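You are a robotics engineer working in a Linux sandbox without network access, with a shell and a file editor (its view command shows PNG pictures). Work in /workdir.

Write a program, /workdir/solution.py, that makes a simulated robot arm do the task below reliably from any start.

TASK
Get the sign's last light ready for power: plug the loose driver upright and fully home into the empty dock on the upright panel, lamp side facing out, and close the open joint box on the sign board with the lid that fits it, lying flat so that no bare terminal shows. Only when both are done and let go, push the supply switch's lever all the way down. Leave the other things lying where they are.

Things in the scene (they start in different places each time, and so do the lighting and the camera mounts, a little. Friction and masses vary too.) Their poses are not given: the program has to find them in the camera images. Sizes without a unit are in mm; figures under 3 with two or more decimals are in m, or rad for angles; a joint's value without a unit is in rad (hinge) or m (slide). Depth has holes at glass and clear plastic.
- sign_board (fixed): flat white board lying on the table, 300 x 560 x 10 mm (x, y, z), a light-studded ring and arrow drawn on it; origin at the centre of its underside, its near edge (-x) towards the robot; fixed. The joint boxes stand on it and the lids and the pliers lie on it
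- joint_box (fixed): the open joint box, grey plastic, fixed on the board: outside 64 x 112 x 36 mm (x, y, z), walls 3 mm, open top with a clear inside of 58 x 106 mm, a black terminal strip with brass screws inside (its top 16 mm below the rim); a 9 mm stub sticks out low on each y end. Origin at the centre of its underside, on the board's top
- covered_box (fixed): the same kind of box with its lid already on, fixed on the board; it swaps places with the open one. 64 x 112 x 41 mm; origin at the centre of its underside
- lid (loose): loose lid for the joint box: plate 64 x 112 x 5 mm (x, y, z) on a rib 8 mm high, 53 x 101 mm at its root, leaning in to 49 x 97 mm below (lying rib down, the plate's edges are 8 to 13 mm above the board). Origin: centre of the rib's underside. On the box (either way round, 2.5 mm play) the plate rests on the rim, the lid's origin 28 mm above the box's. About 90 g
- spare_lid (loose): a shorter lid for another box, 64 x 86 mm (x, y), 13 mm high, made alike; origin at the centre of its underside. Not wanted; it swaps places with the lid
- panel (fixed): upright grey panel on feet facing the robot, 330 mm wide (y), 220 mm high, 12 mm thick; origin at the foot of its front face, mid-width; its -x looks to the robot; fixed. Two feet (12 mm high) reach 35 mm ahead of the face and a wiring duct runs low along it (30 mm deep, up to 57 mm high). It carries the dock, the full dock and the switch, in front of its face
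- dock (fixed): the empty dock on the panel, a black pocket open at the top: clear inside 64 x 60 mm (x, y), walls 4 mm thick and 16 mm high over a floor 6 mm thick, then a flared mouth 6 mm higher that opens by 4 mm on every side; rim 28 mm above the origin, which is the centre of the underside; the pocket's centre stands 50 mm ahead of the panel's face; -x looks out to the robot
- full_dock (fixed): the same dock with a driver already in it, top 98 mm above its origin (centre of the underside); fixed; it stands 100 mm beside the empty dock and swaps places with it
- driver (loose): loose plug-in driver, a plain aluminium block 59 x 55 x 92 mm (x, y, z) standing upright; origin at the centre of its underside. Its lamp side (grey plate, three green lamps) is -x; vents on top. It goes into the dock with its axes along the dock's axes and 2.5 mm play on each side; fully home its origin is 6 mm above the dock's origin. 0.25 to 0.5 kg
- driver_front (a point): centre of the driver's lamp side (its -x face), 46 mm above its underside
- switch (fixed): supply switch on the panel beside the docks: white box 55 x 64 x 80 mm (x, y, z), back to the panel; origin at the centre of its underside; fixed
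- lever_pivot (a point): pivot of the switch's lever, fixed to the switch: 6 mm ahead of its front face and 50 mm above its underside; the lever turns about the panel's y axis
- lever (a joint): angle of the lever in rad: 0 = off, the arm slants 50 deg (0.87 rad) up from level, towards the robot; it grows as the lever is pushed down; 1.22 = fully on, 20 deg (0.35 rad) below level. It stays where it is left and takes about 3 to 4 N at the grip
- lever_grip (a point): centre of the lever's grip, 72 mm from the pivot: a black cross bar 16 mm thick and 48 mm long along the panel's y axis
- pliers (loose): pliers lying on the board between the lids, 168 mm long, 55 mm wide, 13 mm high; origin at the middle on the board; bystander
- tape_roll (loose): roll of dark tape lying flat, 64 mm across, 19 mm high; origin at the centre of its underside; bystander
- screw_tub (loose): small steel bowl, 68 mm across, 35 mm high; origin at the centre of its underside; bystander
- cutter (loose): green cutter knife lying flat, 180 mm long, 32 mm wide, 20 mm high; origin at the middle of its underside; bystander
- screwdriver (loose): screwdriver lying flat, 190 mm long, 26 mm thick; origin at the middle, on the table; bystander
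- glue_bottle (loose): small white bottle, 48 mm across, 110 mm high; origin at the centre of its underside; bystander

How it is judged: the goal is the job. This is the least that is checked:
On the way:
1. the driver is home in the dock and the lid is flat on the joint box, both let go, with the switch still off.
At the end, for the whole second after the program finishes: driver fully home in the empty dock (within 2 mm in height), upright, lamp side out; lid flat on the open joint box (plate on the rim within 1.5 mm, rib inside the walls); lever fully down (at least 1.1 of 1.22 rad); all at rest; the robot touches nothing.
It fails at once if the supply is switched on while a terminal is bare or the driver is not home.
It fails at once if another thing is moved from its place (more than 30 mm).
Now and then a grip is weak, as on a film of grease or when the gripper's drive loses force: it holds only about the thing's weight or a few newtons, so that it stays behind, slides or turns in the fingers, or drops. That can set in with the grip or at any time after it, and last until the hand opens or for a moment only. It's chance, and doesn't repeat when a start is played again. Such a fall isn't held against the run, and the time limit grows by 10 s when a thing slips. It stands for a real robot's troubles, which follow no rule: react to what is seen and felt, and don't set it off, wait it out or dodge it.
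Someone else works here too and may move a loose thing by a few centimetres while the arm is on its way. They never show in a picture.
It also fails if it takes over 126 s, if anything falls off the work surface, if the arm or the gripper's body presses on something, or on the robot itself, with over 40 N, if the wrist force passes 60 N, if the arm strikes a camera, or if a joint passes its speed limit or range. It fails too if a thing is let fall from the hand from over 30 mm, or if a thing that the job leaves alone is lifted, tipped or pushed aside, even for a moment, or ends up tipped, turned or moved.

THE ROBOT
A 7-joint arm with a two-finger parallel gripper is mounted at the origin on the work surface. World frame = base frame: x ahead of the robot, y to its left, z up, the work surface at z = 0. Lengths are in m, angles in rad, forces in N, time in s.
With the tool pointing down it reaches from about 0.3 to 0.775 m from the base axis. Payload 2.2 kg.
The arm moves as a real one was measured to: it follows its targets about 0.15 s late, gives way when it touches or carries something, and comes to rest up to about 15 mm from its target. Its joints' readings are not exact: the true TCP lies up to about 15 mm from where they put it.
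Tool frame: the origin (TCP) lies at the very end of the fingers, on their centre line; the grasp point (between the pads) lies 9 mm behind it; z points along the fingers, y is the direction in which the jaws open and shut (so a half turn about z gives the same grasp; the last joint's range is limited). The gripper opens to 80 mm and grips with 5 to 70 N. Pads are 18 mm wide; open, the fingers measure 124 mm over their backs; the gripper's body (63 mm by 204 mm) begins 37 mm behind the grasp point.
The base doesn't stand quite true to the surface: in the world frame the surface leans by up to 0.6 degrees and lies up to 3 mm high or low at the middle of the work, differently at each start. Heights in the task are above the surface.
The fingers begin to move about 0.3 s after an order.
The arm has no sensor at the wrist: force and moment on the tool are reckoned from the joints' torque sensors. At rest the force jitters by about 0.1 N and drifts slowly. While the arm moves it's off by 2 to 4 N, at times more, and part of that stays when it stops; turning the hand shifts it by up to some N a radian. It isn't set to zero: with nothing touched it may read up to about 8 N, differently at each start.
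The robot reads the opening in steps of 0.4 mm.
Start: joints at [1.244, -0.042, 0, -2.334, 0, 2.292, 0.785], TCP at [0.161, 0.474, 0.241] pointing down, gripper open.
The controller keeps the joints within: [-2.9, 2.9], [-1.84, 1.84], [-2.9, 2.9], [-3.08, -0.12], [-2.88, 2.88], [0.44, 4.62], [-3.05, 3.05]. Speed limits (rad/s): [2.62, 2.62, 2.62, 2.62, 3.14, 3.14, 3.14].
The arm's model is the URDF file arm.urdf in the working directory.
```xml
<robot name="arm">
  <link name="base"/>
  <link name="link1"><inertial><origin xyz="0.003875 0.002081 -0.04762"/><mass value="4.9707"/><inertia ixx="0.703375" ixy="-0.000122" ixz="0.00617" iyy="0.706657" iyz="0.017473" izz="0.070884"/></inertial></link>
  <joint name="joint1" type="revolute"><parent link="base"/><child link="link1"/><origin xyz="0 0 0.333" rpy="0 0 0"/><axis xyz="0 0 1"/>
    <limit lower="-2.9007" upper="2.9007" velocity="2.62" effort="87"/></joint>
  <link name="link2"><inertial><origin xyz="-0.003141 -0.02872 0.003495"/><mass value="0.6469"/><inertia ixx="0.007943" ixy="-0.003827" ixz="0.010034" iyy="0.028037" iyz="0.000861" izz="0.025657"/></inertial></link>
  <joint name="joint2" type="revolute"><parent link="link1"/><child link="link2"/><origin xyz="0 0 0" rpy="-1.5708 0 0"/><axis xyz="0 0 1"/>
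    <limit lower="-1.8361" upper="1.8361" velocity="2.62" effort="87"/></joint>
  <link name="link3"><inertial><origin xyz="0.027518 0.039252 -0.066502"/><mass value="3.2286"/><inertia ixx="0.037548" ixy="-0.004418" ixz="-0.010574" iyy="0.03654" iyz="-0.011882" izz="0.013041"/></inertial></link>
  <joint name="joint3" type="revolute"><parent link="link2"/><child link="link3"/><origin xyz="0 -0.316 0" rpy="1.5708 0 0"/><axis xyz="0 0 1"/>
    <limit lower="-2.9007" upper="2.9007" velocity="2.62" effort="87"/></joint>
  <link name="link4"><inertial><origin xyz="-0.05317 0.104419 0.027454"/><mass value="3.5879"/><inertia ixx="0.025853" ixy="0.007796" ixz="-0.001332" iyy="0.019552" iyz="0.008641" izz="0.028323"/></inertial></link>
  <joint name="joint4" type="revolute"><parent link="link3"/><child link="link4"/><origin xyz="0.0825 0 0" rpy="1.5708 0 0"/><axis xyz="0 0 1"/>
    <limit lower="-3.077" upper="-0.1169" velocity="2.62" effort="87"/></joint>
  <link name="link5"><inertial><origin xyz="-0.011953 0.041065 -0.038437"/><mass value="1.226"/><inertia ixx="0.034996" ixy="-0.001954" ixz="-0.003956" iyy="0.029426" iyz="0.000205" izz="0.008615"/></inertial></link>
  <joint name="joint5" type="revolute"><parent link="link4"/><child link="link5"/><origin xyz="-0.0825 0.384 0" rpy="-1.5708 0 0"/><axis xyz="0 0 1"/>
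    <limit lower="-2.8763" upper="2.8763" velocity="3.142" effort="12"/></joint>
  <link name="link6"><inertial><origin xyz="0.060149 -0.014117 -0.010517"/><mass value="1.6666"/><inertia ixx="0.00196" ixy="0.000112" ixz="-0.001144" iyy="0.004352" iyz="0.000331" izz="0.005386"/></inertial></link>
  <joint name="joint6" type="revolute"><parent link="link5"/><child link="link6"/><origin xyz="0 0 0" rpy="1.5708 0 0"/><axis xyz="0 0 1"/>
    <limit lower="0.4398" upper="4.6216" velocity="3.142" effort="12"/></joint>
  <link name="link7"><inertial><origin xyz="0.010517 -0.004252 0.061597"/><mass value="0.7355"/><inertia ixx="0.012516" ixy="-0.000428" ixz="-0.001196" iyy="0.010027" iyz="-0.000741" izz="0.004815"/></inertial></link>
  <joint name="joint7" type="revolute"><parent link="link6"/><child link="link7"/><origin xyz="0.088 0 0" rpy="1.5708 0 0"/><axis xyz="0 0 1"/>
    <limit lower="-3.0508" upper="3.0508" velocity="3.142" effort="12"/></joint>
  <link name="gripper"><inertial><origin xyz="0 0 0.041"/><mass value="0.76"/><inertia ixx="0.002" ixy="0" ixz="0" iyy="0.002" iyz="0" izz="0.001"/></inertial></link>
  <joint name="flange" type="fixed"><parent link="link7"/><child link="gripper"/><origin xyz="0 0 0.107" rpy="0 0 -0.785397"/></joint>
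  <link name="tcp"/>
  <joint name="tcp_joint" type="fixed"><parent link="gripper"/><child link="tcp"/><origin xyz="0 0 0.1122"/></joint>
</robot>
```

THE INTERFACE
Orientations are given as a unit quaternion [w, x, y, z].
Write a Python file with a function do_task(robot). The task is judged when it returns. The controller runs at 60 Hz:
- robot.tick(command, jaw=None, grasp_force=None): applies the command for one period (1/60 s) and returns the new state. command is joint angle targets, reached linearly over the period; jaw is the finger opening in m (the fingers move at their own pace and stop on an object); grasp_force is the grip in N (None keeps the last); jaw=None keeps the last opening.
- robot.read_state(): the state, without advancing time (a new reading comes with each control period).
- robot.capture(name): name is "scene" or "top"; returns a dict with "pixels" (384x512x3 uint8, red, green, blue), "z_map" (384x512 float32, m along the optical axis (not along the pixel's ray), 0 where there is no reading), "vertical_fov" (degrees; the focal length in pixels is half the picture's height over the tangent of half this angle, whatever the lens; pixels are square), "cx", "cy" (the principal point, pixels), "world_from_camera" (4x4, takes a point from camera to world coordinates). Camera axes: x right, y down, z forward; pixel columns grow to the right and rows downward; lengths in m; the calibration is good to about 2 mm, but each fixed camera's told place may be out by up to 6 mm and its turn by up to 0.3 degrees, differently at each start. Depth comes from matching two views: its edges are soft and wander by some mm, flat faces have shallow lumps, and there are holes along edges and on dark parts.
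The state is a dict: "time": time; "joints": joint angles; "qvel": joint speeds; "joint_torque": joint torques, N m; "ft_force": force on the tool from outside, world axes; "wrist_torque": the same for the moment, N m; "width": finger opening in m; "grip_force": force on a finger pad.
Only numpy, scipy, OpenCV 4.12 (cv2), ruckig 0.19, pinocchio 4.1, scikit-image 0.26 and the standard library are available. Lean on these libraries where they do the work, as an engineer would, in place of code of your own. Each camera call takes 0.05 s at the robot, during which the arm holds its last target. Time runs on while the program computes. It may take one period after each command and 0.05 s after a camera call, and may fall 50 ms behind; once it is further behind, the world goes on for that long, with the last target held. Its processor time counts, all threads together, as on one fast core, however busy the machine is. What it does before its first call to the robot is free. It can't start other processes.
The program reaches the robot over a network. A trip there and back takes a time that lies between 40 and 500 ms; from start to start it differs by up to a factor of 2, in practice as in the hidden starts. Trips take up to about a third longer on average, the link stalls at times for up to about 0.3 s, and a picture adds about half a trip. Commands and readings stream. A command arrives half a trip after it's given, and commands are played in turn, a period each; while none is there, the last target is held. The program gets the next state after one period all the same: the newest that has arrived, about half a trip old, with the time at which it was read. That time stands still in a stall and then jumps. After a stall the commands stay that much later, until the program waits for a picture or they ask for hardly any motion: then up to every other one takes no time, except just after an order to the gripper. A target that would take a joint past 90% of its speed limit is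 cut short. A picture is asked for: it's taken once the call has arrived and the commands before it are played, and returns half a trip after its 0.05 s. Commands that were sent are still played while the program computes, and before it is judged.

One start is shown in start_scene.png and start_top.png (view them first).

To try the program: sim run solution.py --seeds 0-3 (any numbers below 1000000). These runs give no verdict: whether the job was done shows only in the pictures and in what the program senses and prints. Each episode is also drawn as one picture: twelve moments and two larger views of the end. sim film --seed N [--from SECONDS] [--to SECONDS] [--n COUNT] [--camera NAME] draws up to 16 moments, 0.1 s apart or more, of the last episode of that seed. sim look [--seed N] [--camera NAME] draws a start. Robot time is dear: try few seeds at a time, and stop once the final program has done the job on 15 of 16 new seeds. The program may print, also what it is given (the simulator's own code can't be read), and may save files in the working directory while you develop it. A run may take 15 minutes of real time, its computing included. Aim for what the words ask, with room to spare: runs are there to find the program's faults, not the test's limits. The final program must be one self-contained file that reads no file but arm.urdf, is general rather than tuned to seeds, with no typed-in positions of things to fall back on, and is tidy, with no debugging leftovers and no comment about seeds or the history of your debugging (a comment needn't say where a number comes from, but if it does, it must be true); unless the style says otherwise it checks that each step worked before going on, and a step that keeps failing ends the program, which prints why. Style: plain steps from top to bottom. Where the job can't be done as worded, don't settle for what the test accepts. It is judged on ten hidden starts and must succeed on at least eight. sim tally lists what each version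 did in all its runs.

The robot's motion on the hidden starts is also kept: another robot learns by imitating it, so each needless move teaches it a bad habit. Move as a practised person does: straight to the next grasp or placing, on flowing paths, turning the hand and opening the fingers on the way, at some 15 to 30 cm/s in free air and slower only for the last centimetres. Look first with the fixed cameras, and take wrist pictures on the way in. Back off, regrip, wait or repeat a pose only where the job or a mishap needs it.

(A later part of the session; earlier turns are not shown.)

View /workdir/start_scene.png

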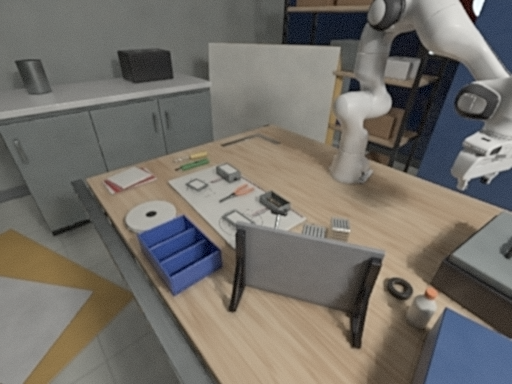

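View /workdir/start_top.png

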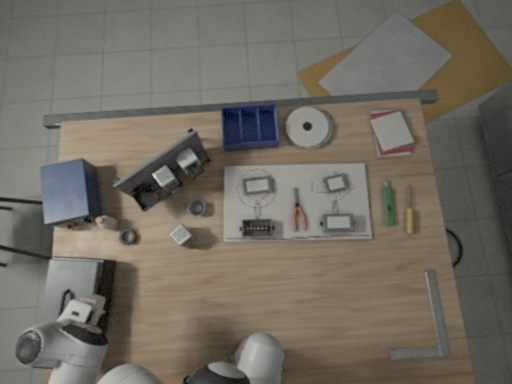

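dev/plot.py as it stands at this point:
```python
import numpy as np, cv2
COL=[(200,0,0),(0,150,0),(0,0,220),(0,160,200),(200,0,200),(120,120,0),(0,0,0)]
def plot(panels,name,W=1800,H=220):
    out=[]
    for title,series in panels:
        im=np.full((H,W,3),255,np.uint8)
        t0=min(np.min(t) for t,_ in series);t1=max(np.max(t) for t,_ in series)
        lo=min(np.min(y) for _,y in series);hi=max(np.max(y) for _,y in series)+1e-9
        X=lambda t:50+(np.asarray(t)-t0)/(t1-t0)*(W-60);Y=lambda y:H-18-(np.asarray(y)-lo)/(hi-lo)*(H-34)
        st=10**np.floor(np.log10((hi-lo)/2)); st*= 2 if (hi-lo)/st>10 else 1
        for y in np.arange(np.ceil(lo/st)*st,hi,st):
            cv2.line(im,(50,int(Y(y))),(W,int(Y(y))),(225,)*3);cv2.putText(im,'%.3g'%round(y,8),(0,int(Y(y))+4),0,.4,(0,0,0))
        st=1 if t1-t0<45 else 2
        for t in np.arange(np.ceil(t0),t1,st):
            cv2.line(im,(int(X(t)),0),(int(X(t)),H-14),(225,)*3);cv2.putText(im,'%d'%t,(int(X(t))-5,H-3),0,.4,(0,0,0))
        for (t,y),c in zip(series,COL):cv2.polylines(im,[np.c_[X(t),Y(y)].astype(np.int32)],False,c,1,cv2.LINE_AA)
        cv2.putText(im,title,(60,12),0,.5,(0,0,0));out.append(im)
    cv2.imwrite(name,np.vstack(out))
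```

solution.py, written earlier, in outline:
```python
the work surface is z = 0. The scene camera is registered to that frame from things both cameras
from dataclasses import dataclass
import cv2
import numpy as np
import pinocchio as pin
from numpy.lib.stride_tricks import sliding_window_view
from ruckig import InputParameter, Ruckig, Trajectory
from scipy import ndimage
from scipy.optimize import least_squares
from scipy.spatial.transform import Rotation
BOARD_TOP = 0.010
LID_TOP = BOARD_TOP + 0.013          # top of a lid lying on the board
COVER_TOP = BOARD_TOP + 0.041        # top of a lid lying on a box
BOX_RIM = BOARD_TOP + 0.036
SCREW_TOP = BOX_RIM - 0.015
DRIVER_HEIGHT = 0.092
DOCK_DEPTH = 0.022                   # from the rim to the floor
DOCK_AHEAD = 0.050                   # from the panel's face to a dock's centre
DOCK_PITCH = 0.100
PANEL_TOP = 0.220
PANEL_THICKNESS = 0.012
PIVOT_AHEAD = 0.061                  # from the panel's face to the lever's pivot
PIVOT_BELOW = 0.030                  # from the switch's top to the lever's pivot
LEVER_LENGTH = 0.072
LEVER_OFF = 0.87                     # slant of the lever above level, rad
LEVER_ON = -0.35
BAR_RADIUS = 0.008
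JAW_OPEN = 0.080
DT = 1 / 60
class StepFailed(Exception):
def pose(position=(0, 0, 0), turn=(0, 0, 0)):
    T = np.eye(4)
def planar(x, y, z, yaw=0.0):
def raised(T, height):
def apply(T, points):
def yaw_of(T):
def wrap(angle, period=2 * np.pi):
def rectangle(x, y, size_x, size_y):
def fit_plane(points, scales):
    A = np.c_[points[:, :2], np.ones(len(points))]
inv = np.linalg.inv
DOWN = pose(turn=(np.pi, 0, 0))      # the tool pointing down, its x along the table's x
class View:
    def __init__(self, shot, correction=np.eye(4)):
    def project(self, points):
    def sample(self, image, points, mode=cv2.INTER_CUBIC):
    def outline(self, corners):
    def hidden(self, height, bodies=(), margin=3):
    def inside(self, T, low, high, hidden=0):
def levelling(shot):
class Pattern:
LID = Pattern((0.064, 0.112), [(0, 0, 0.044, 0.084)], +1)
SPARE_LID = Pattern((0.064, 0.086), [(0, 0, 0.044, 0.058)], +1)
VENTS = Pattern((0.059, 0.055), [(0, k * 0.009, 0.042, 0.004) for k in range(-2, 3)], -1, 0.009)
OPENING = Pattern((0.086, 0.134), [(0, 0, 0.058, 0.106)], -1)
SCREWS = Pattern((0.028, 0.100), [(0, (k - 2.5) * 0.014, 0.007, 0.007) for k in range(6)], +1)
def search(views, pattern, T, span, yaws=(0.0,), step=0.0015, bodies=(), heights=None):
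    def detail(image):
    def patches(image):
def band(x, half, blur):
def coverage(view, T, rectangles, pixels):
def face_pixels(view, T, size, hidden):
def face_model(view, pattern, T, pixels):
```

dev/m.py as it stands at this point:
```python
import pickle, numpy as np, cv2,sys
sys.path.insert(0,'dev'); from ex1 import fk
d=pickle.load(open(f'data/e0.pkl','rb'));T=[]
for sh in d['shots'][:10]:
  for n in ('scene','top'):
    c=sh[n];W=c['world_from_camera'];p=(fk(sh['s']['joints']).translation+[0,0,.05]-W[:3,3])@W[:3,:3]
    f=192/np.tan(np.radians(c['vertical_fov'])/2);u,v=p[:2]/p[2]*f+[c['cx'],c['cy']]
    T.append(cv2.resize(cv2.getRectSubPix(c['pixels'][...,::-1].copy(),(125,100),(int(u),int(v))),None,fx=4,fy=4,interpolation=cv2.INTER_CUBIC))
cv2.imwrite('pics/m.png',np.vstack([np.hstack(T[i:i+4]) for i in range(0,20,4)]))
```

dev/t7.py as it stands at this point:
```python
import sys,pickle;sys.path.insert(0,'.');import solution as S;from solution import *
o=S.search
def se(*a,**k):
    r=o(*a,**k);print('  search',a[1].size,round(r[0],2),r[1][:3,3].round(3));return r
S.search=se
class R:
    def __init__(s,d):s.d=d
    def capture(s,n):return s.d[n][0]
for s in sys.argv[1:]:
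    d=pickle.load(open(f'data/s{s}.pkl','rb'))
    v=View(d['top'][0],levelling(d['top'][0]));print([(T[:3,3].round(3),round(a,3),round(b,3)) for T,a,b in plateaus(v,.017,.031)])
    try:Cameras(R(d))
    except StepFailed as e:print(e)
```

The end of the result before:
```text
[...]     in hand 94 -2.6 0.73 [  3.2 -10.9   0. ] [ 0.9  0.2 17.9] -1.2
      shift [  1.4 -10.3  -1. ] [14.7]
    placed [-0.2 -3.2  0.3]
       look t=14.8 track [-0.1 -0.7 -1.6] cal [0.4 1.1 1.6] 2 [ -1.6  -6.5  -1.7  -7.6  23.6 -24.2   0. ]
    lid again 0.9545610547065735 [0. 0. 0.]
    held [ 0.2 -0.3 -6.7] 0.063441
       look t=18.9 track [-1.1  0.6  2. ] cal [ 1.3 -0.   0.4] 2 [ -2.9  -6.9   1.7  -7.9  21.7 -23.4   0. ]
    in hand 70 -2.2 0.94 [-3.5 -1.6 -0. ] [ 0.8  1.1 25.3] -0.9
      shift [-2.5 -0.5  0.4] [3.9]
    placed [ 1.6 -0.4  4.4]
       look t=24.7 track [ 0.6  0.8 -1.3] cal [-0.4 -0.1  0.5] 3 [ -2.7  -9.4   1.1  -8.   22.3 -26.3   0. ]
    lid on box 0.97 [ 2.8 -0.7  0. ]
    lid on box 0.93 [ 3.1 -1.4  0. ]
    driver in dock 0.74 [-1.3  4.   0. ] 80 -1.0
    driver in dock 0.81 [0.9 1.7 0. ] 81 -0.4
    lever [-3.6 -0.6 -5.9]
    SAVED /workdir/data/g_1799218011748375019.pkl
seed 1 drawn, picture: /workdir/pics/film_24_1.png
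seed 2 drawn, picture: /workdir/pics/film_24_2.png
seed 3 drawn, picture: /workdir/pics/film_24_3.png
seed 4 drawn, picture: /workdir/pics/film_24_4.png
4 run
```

```bash
cd /workdir; cat > dev/rp.py <<'E'
import pickle,numpy as np,sys,cv2
sys.path.insert(0,'.');from solution import *
np.set_printoptions(precision=1,suppress=True,linewidth=200)
class R:
    def __init__(s,shots):s.shots=shots;s.i=0;s.st=shots[0][2]
    def capture(s,n):
        m,c,s.st,_=s.shots[s.i];assert m==n;s.i+=1;return c
    def read_state(s):return s.st
    def tick(s,*a,**k):return s.st
def replay(name):
    d=pickle.load(open(f'data/{name}.pkl','rb'));r=R(d['shots']);c=Cameras(r);a=Arm(r,c);a.d=d
    for k in range(len(d['looks'])):
        a.holding=None;top,sc=a.look();yield k,c,a,top,sc
def crop(v,p,z=10,w=51,h=41):
    u=np.round(v.project(p));im=cv2.resize(cv2.getRectSubPix((v.rgb[...,::-1]*1.2).clip(0,255).astype(np.uint8),(w,h),tuple(u)),None,fx=z,fy=z,interpolation=cv2.INTER_CUBIC)
    def draw(T,rects,col=(0,0,255)):
        for r in rects:cv2.polylines(im,[((v.project(apply(T,rectangle(*r)))-u+(w/2,h/2))*z).astype(np.int32)],True,col)
    return im,draw
def sheet(ims,n,name='pics/m.png'):
    ims=ims+[ims[0]*0]*(-len(ims)%n);cv2.imwrite(name,np.vstack([np.hstack(ims[i:i+n]) for i in range(0,len(ims),n)]))
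E
cat > dev/t8.py <<'E'
import sys;sys.path.insert(0,'dev');from rp import *
ims=[]
for n in sys.argv[1:]:
    for k,c,a,top,sc in replay(n):
        if k in(1,3):
            p=DRIVER if k==1 else BOX_LID;T=a.tool()@inv(p.grasp);im,dr=crop(sc,T[:3,3]);dr(T,p.pattern.marks+[(0,0,*p.pattern.size)]);ims.append(im)
        if k==4:
            for v in(top,sc):im,dr=crop(v,c.box[:3,3]);dr(c.box,LID.marks);ims.append(im)
sheet(ims,4)
E
python dev/t8.py r0 r1 r2 r4
```

View /workdir/pics/m.png

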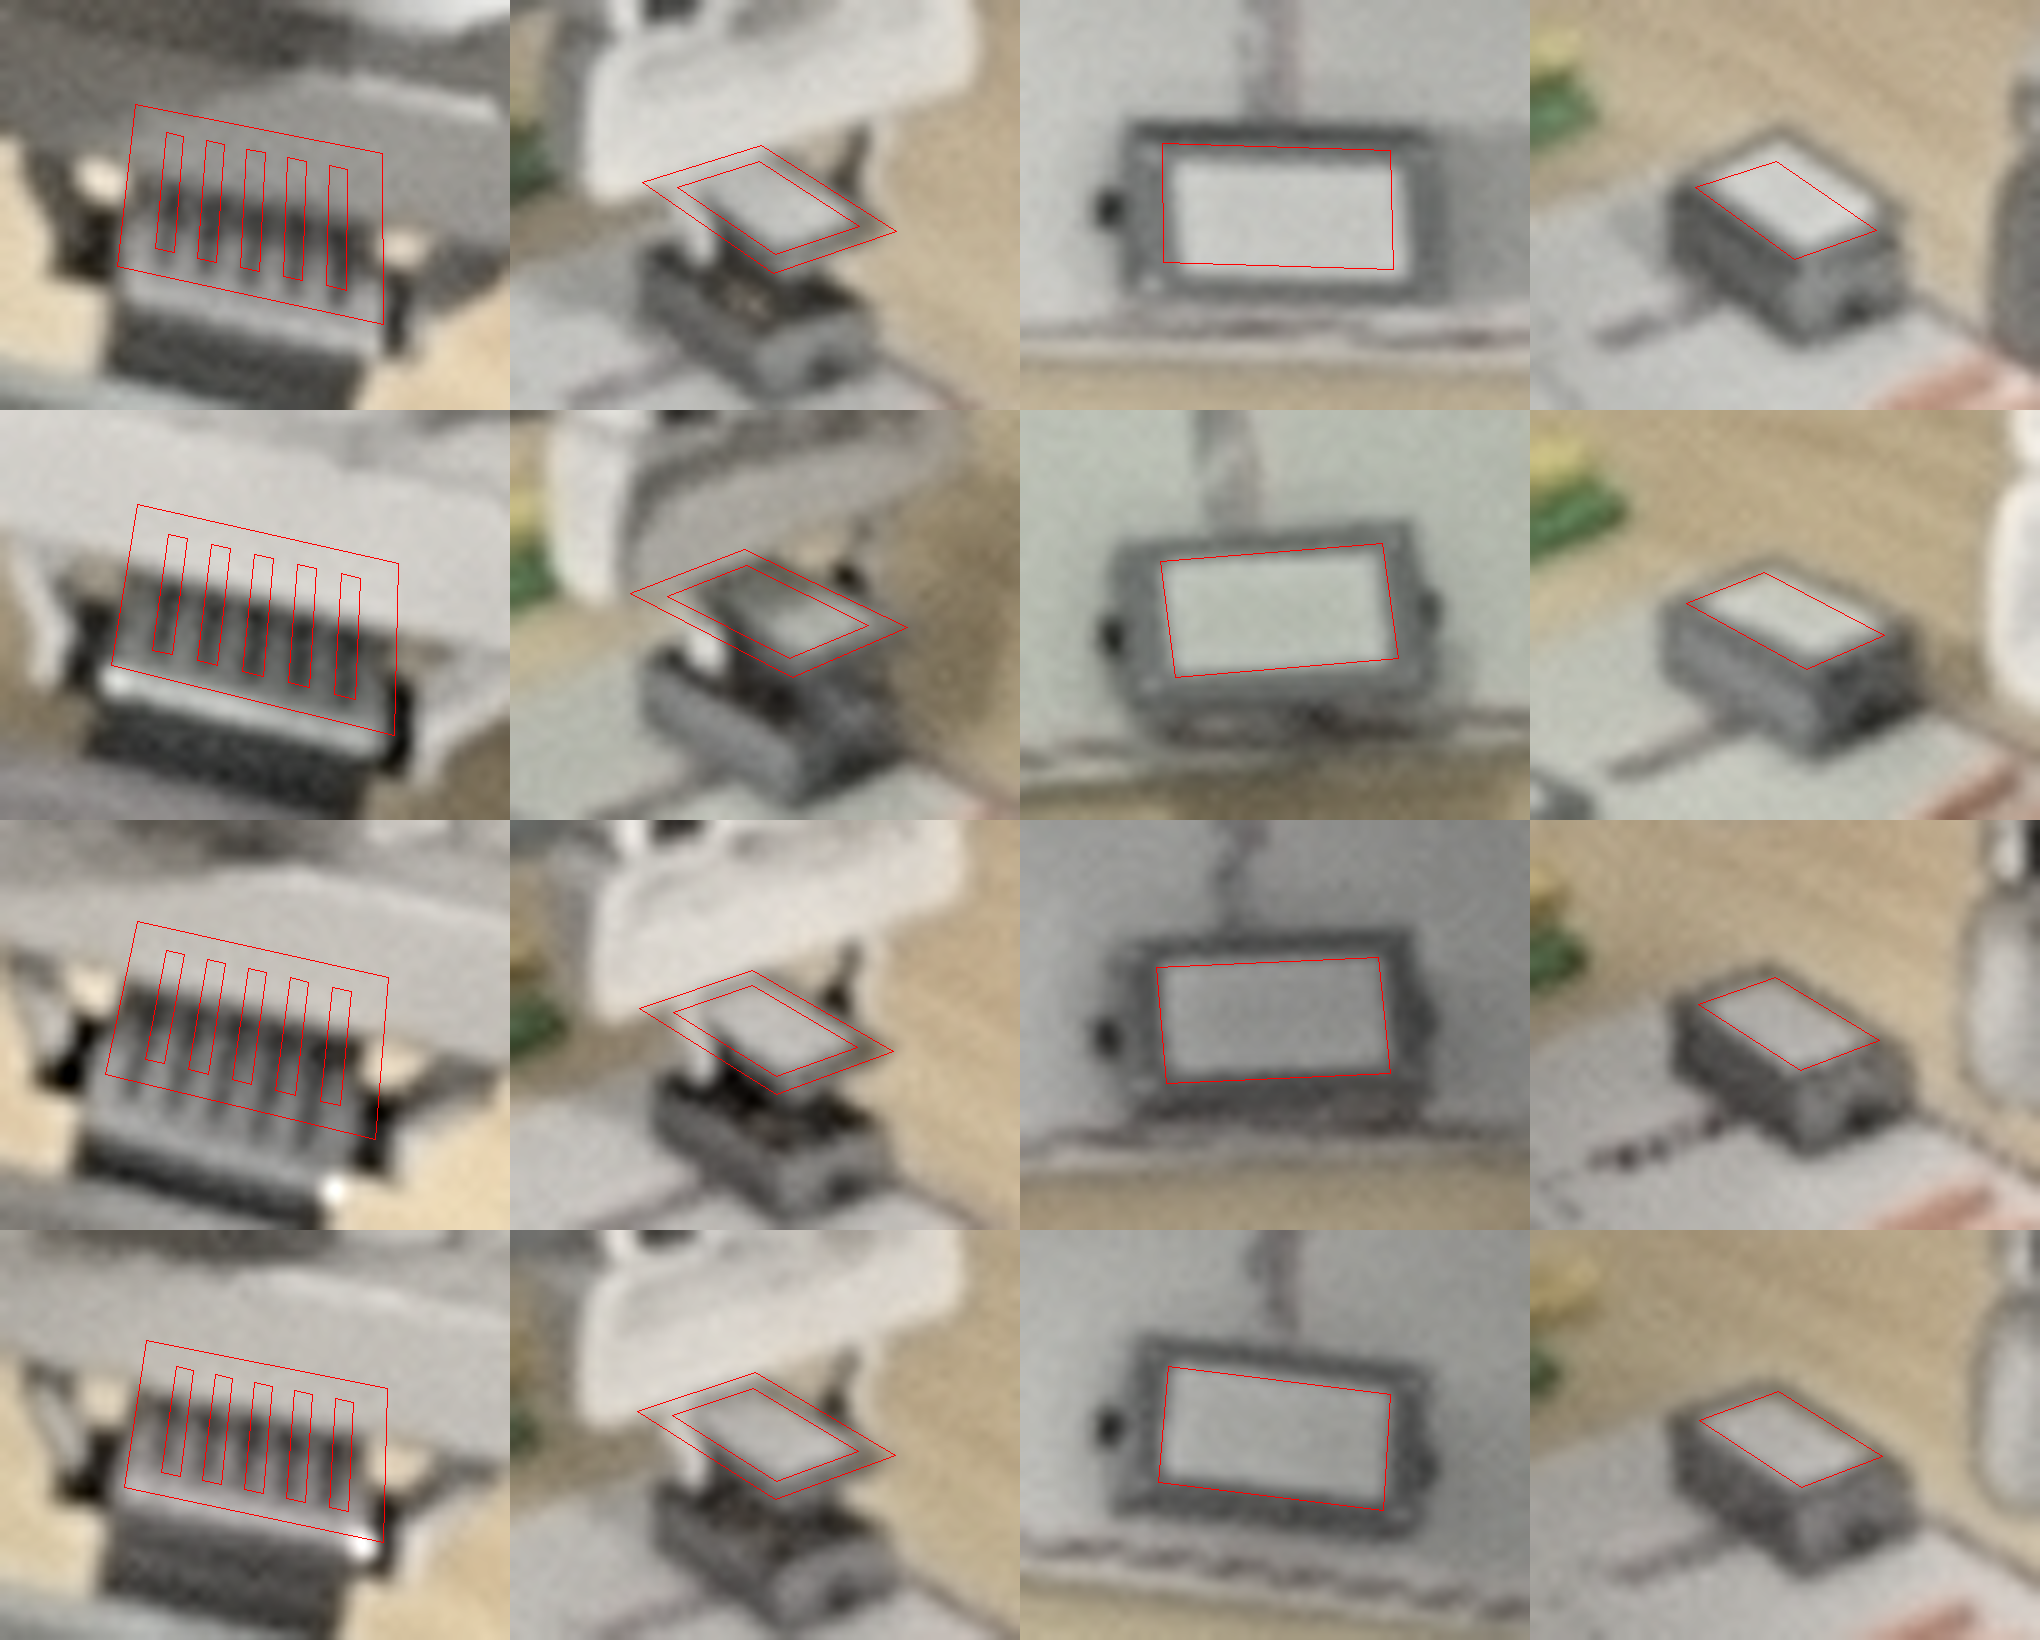

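```bash
cd /workdir; cat > dev/t9.py <<'E'
import sys;sys.path.insert(0,'dev');from rp import *;from plot import plot
class R2:
    def __init__(s,d):s.d=d
    def capture(s,n):return s.d[n][0]
    def read_state(s):return s.d['s']
A={}
a,b=np.meshgrid(np.arange(.05,-.05,-.00025),np.arange(.08,-.08,-.00025),indexing='ij')
for s in range(16):
    c=Cameras(R2(pickle.load(open(f'data/s{s}.pkl','rb'))));top,sc=c.views()
    for nm,T in(('open',c.box),('cover',c.cover)):
      for v,vn in((top,'top'),(sc,'scene')):
        A.setdefault((vn,nm,T[1,3]>-.2),[]).append(v.sample(v.rgb,apply(flat_at(T,BOX_RIM),np.dstack([a,b,0*a]))))
ims=[];P=[]
for k in sorted(A):
    m=np.mean(A[k],0);im=(m[...,::-1]*1.4).clip(0,255).astype(np.uint8).copy()
    if k[0]=='top':P.append((str(k),[(a[:,0]*1000,m[:,200:440].mean((1,2)))]))
    cv2.rectangle(im,(320-224,200-128),(320+224,200+128),(0,0,255));cv2.line(im,(0,200),(640,200),(0,255,0));cv2.putText(im,str(k),(5,15),0,.5,(0,0,255));ims.append(im)
sheet(ims,2)
E
python dev/t9.py
```

View /workdir/pics/m.png

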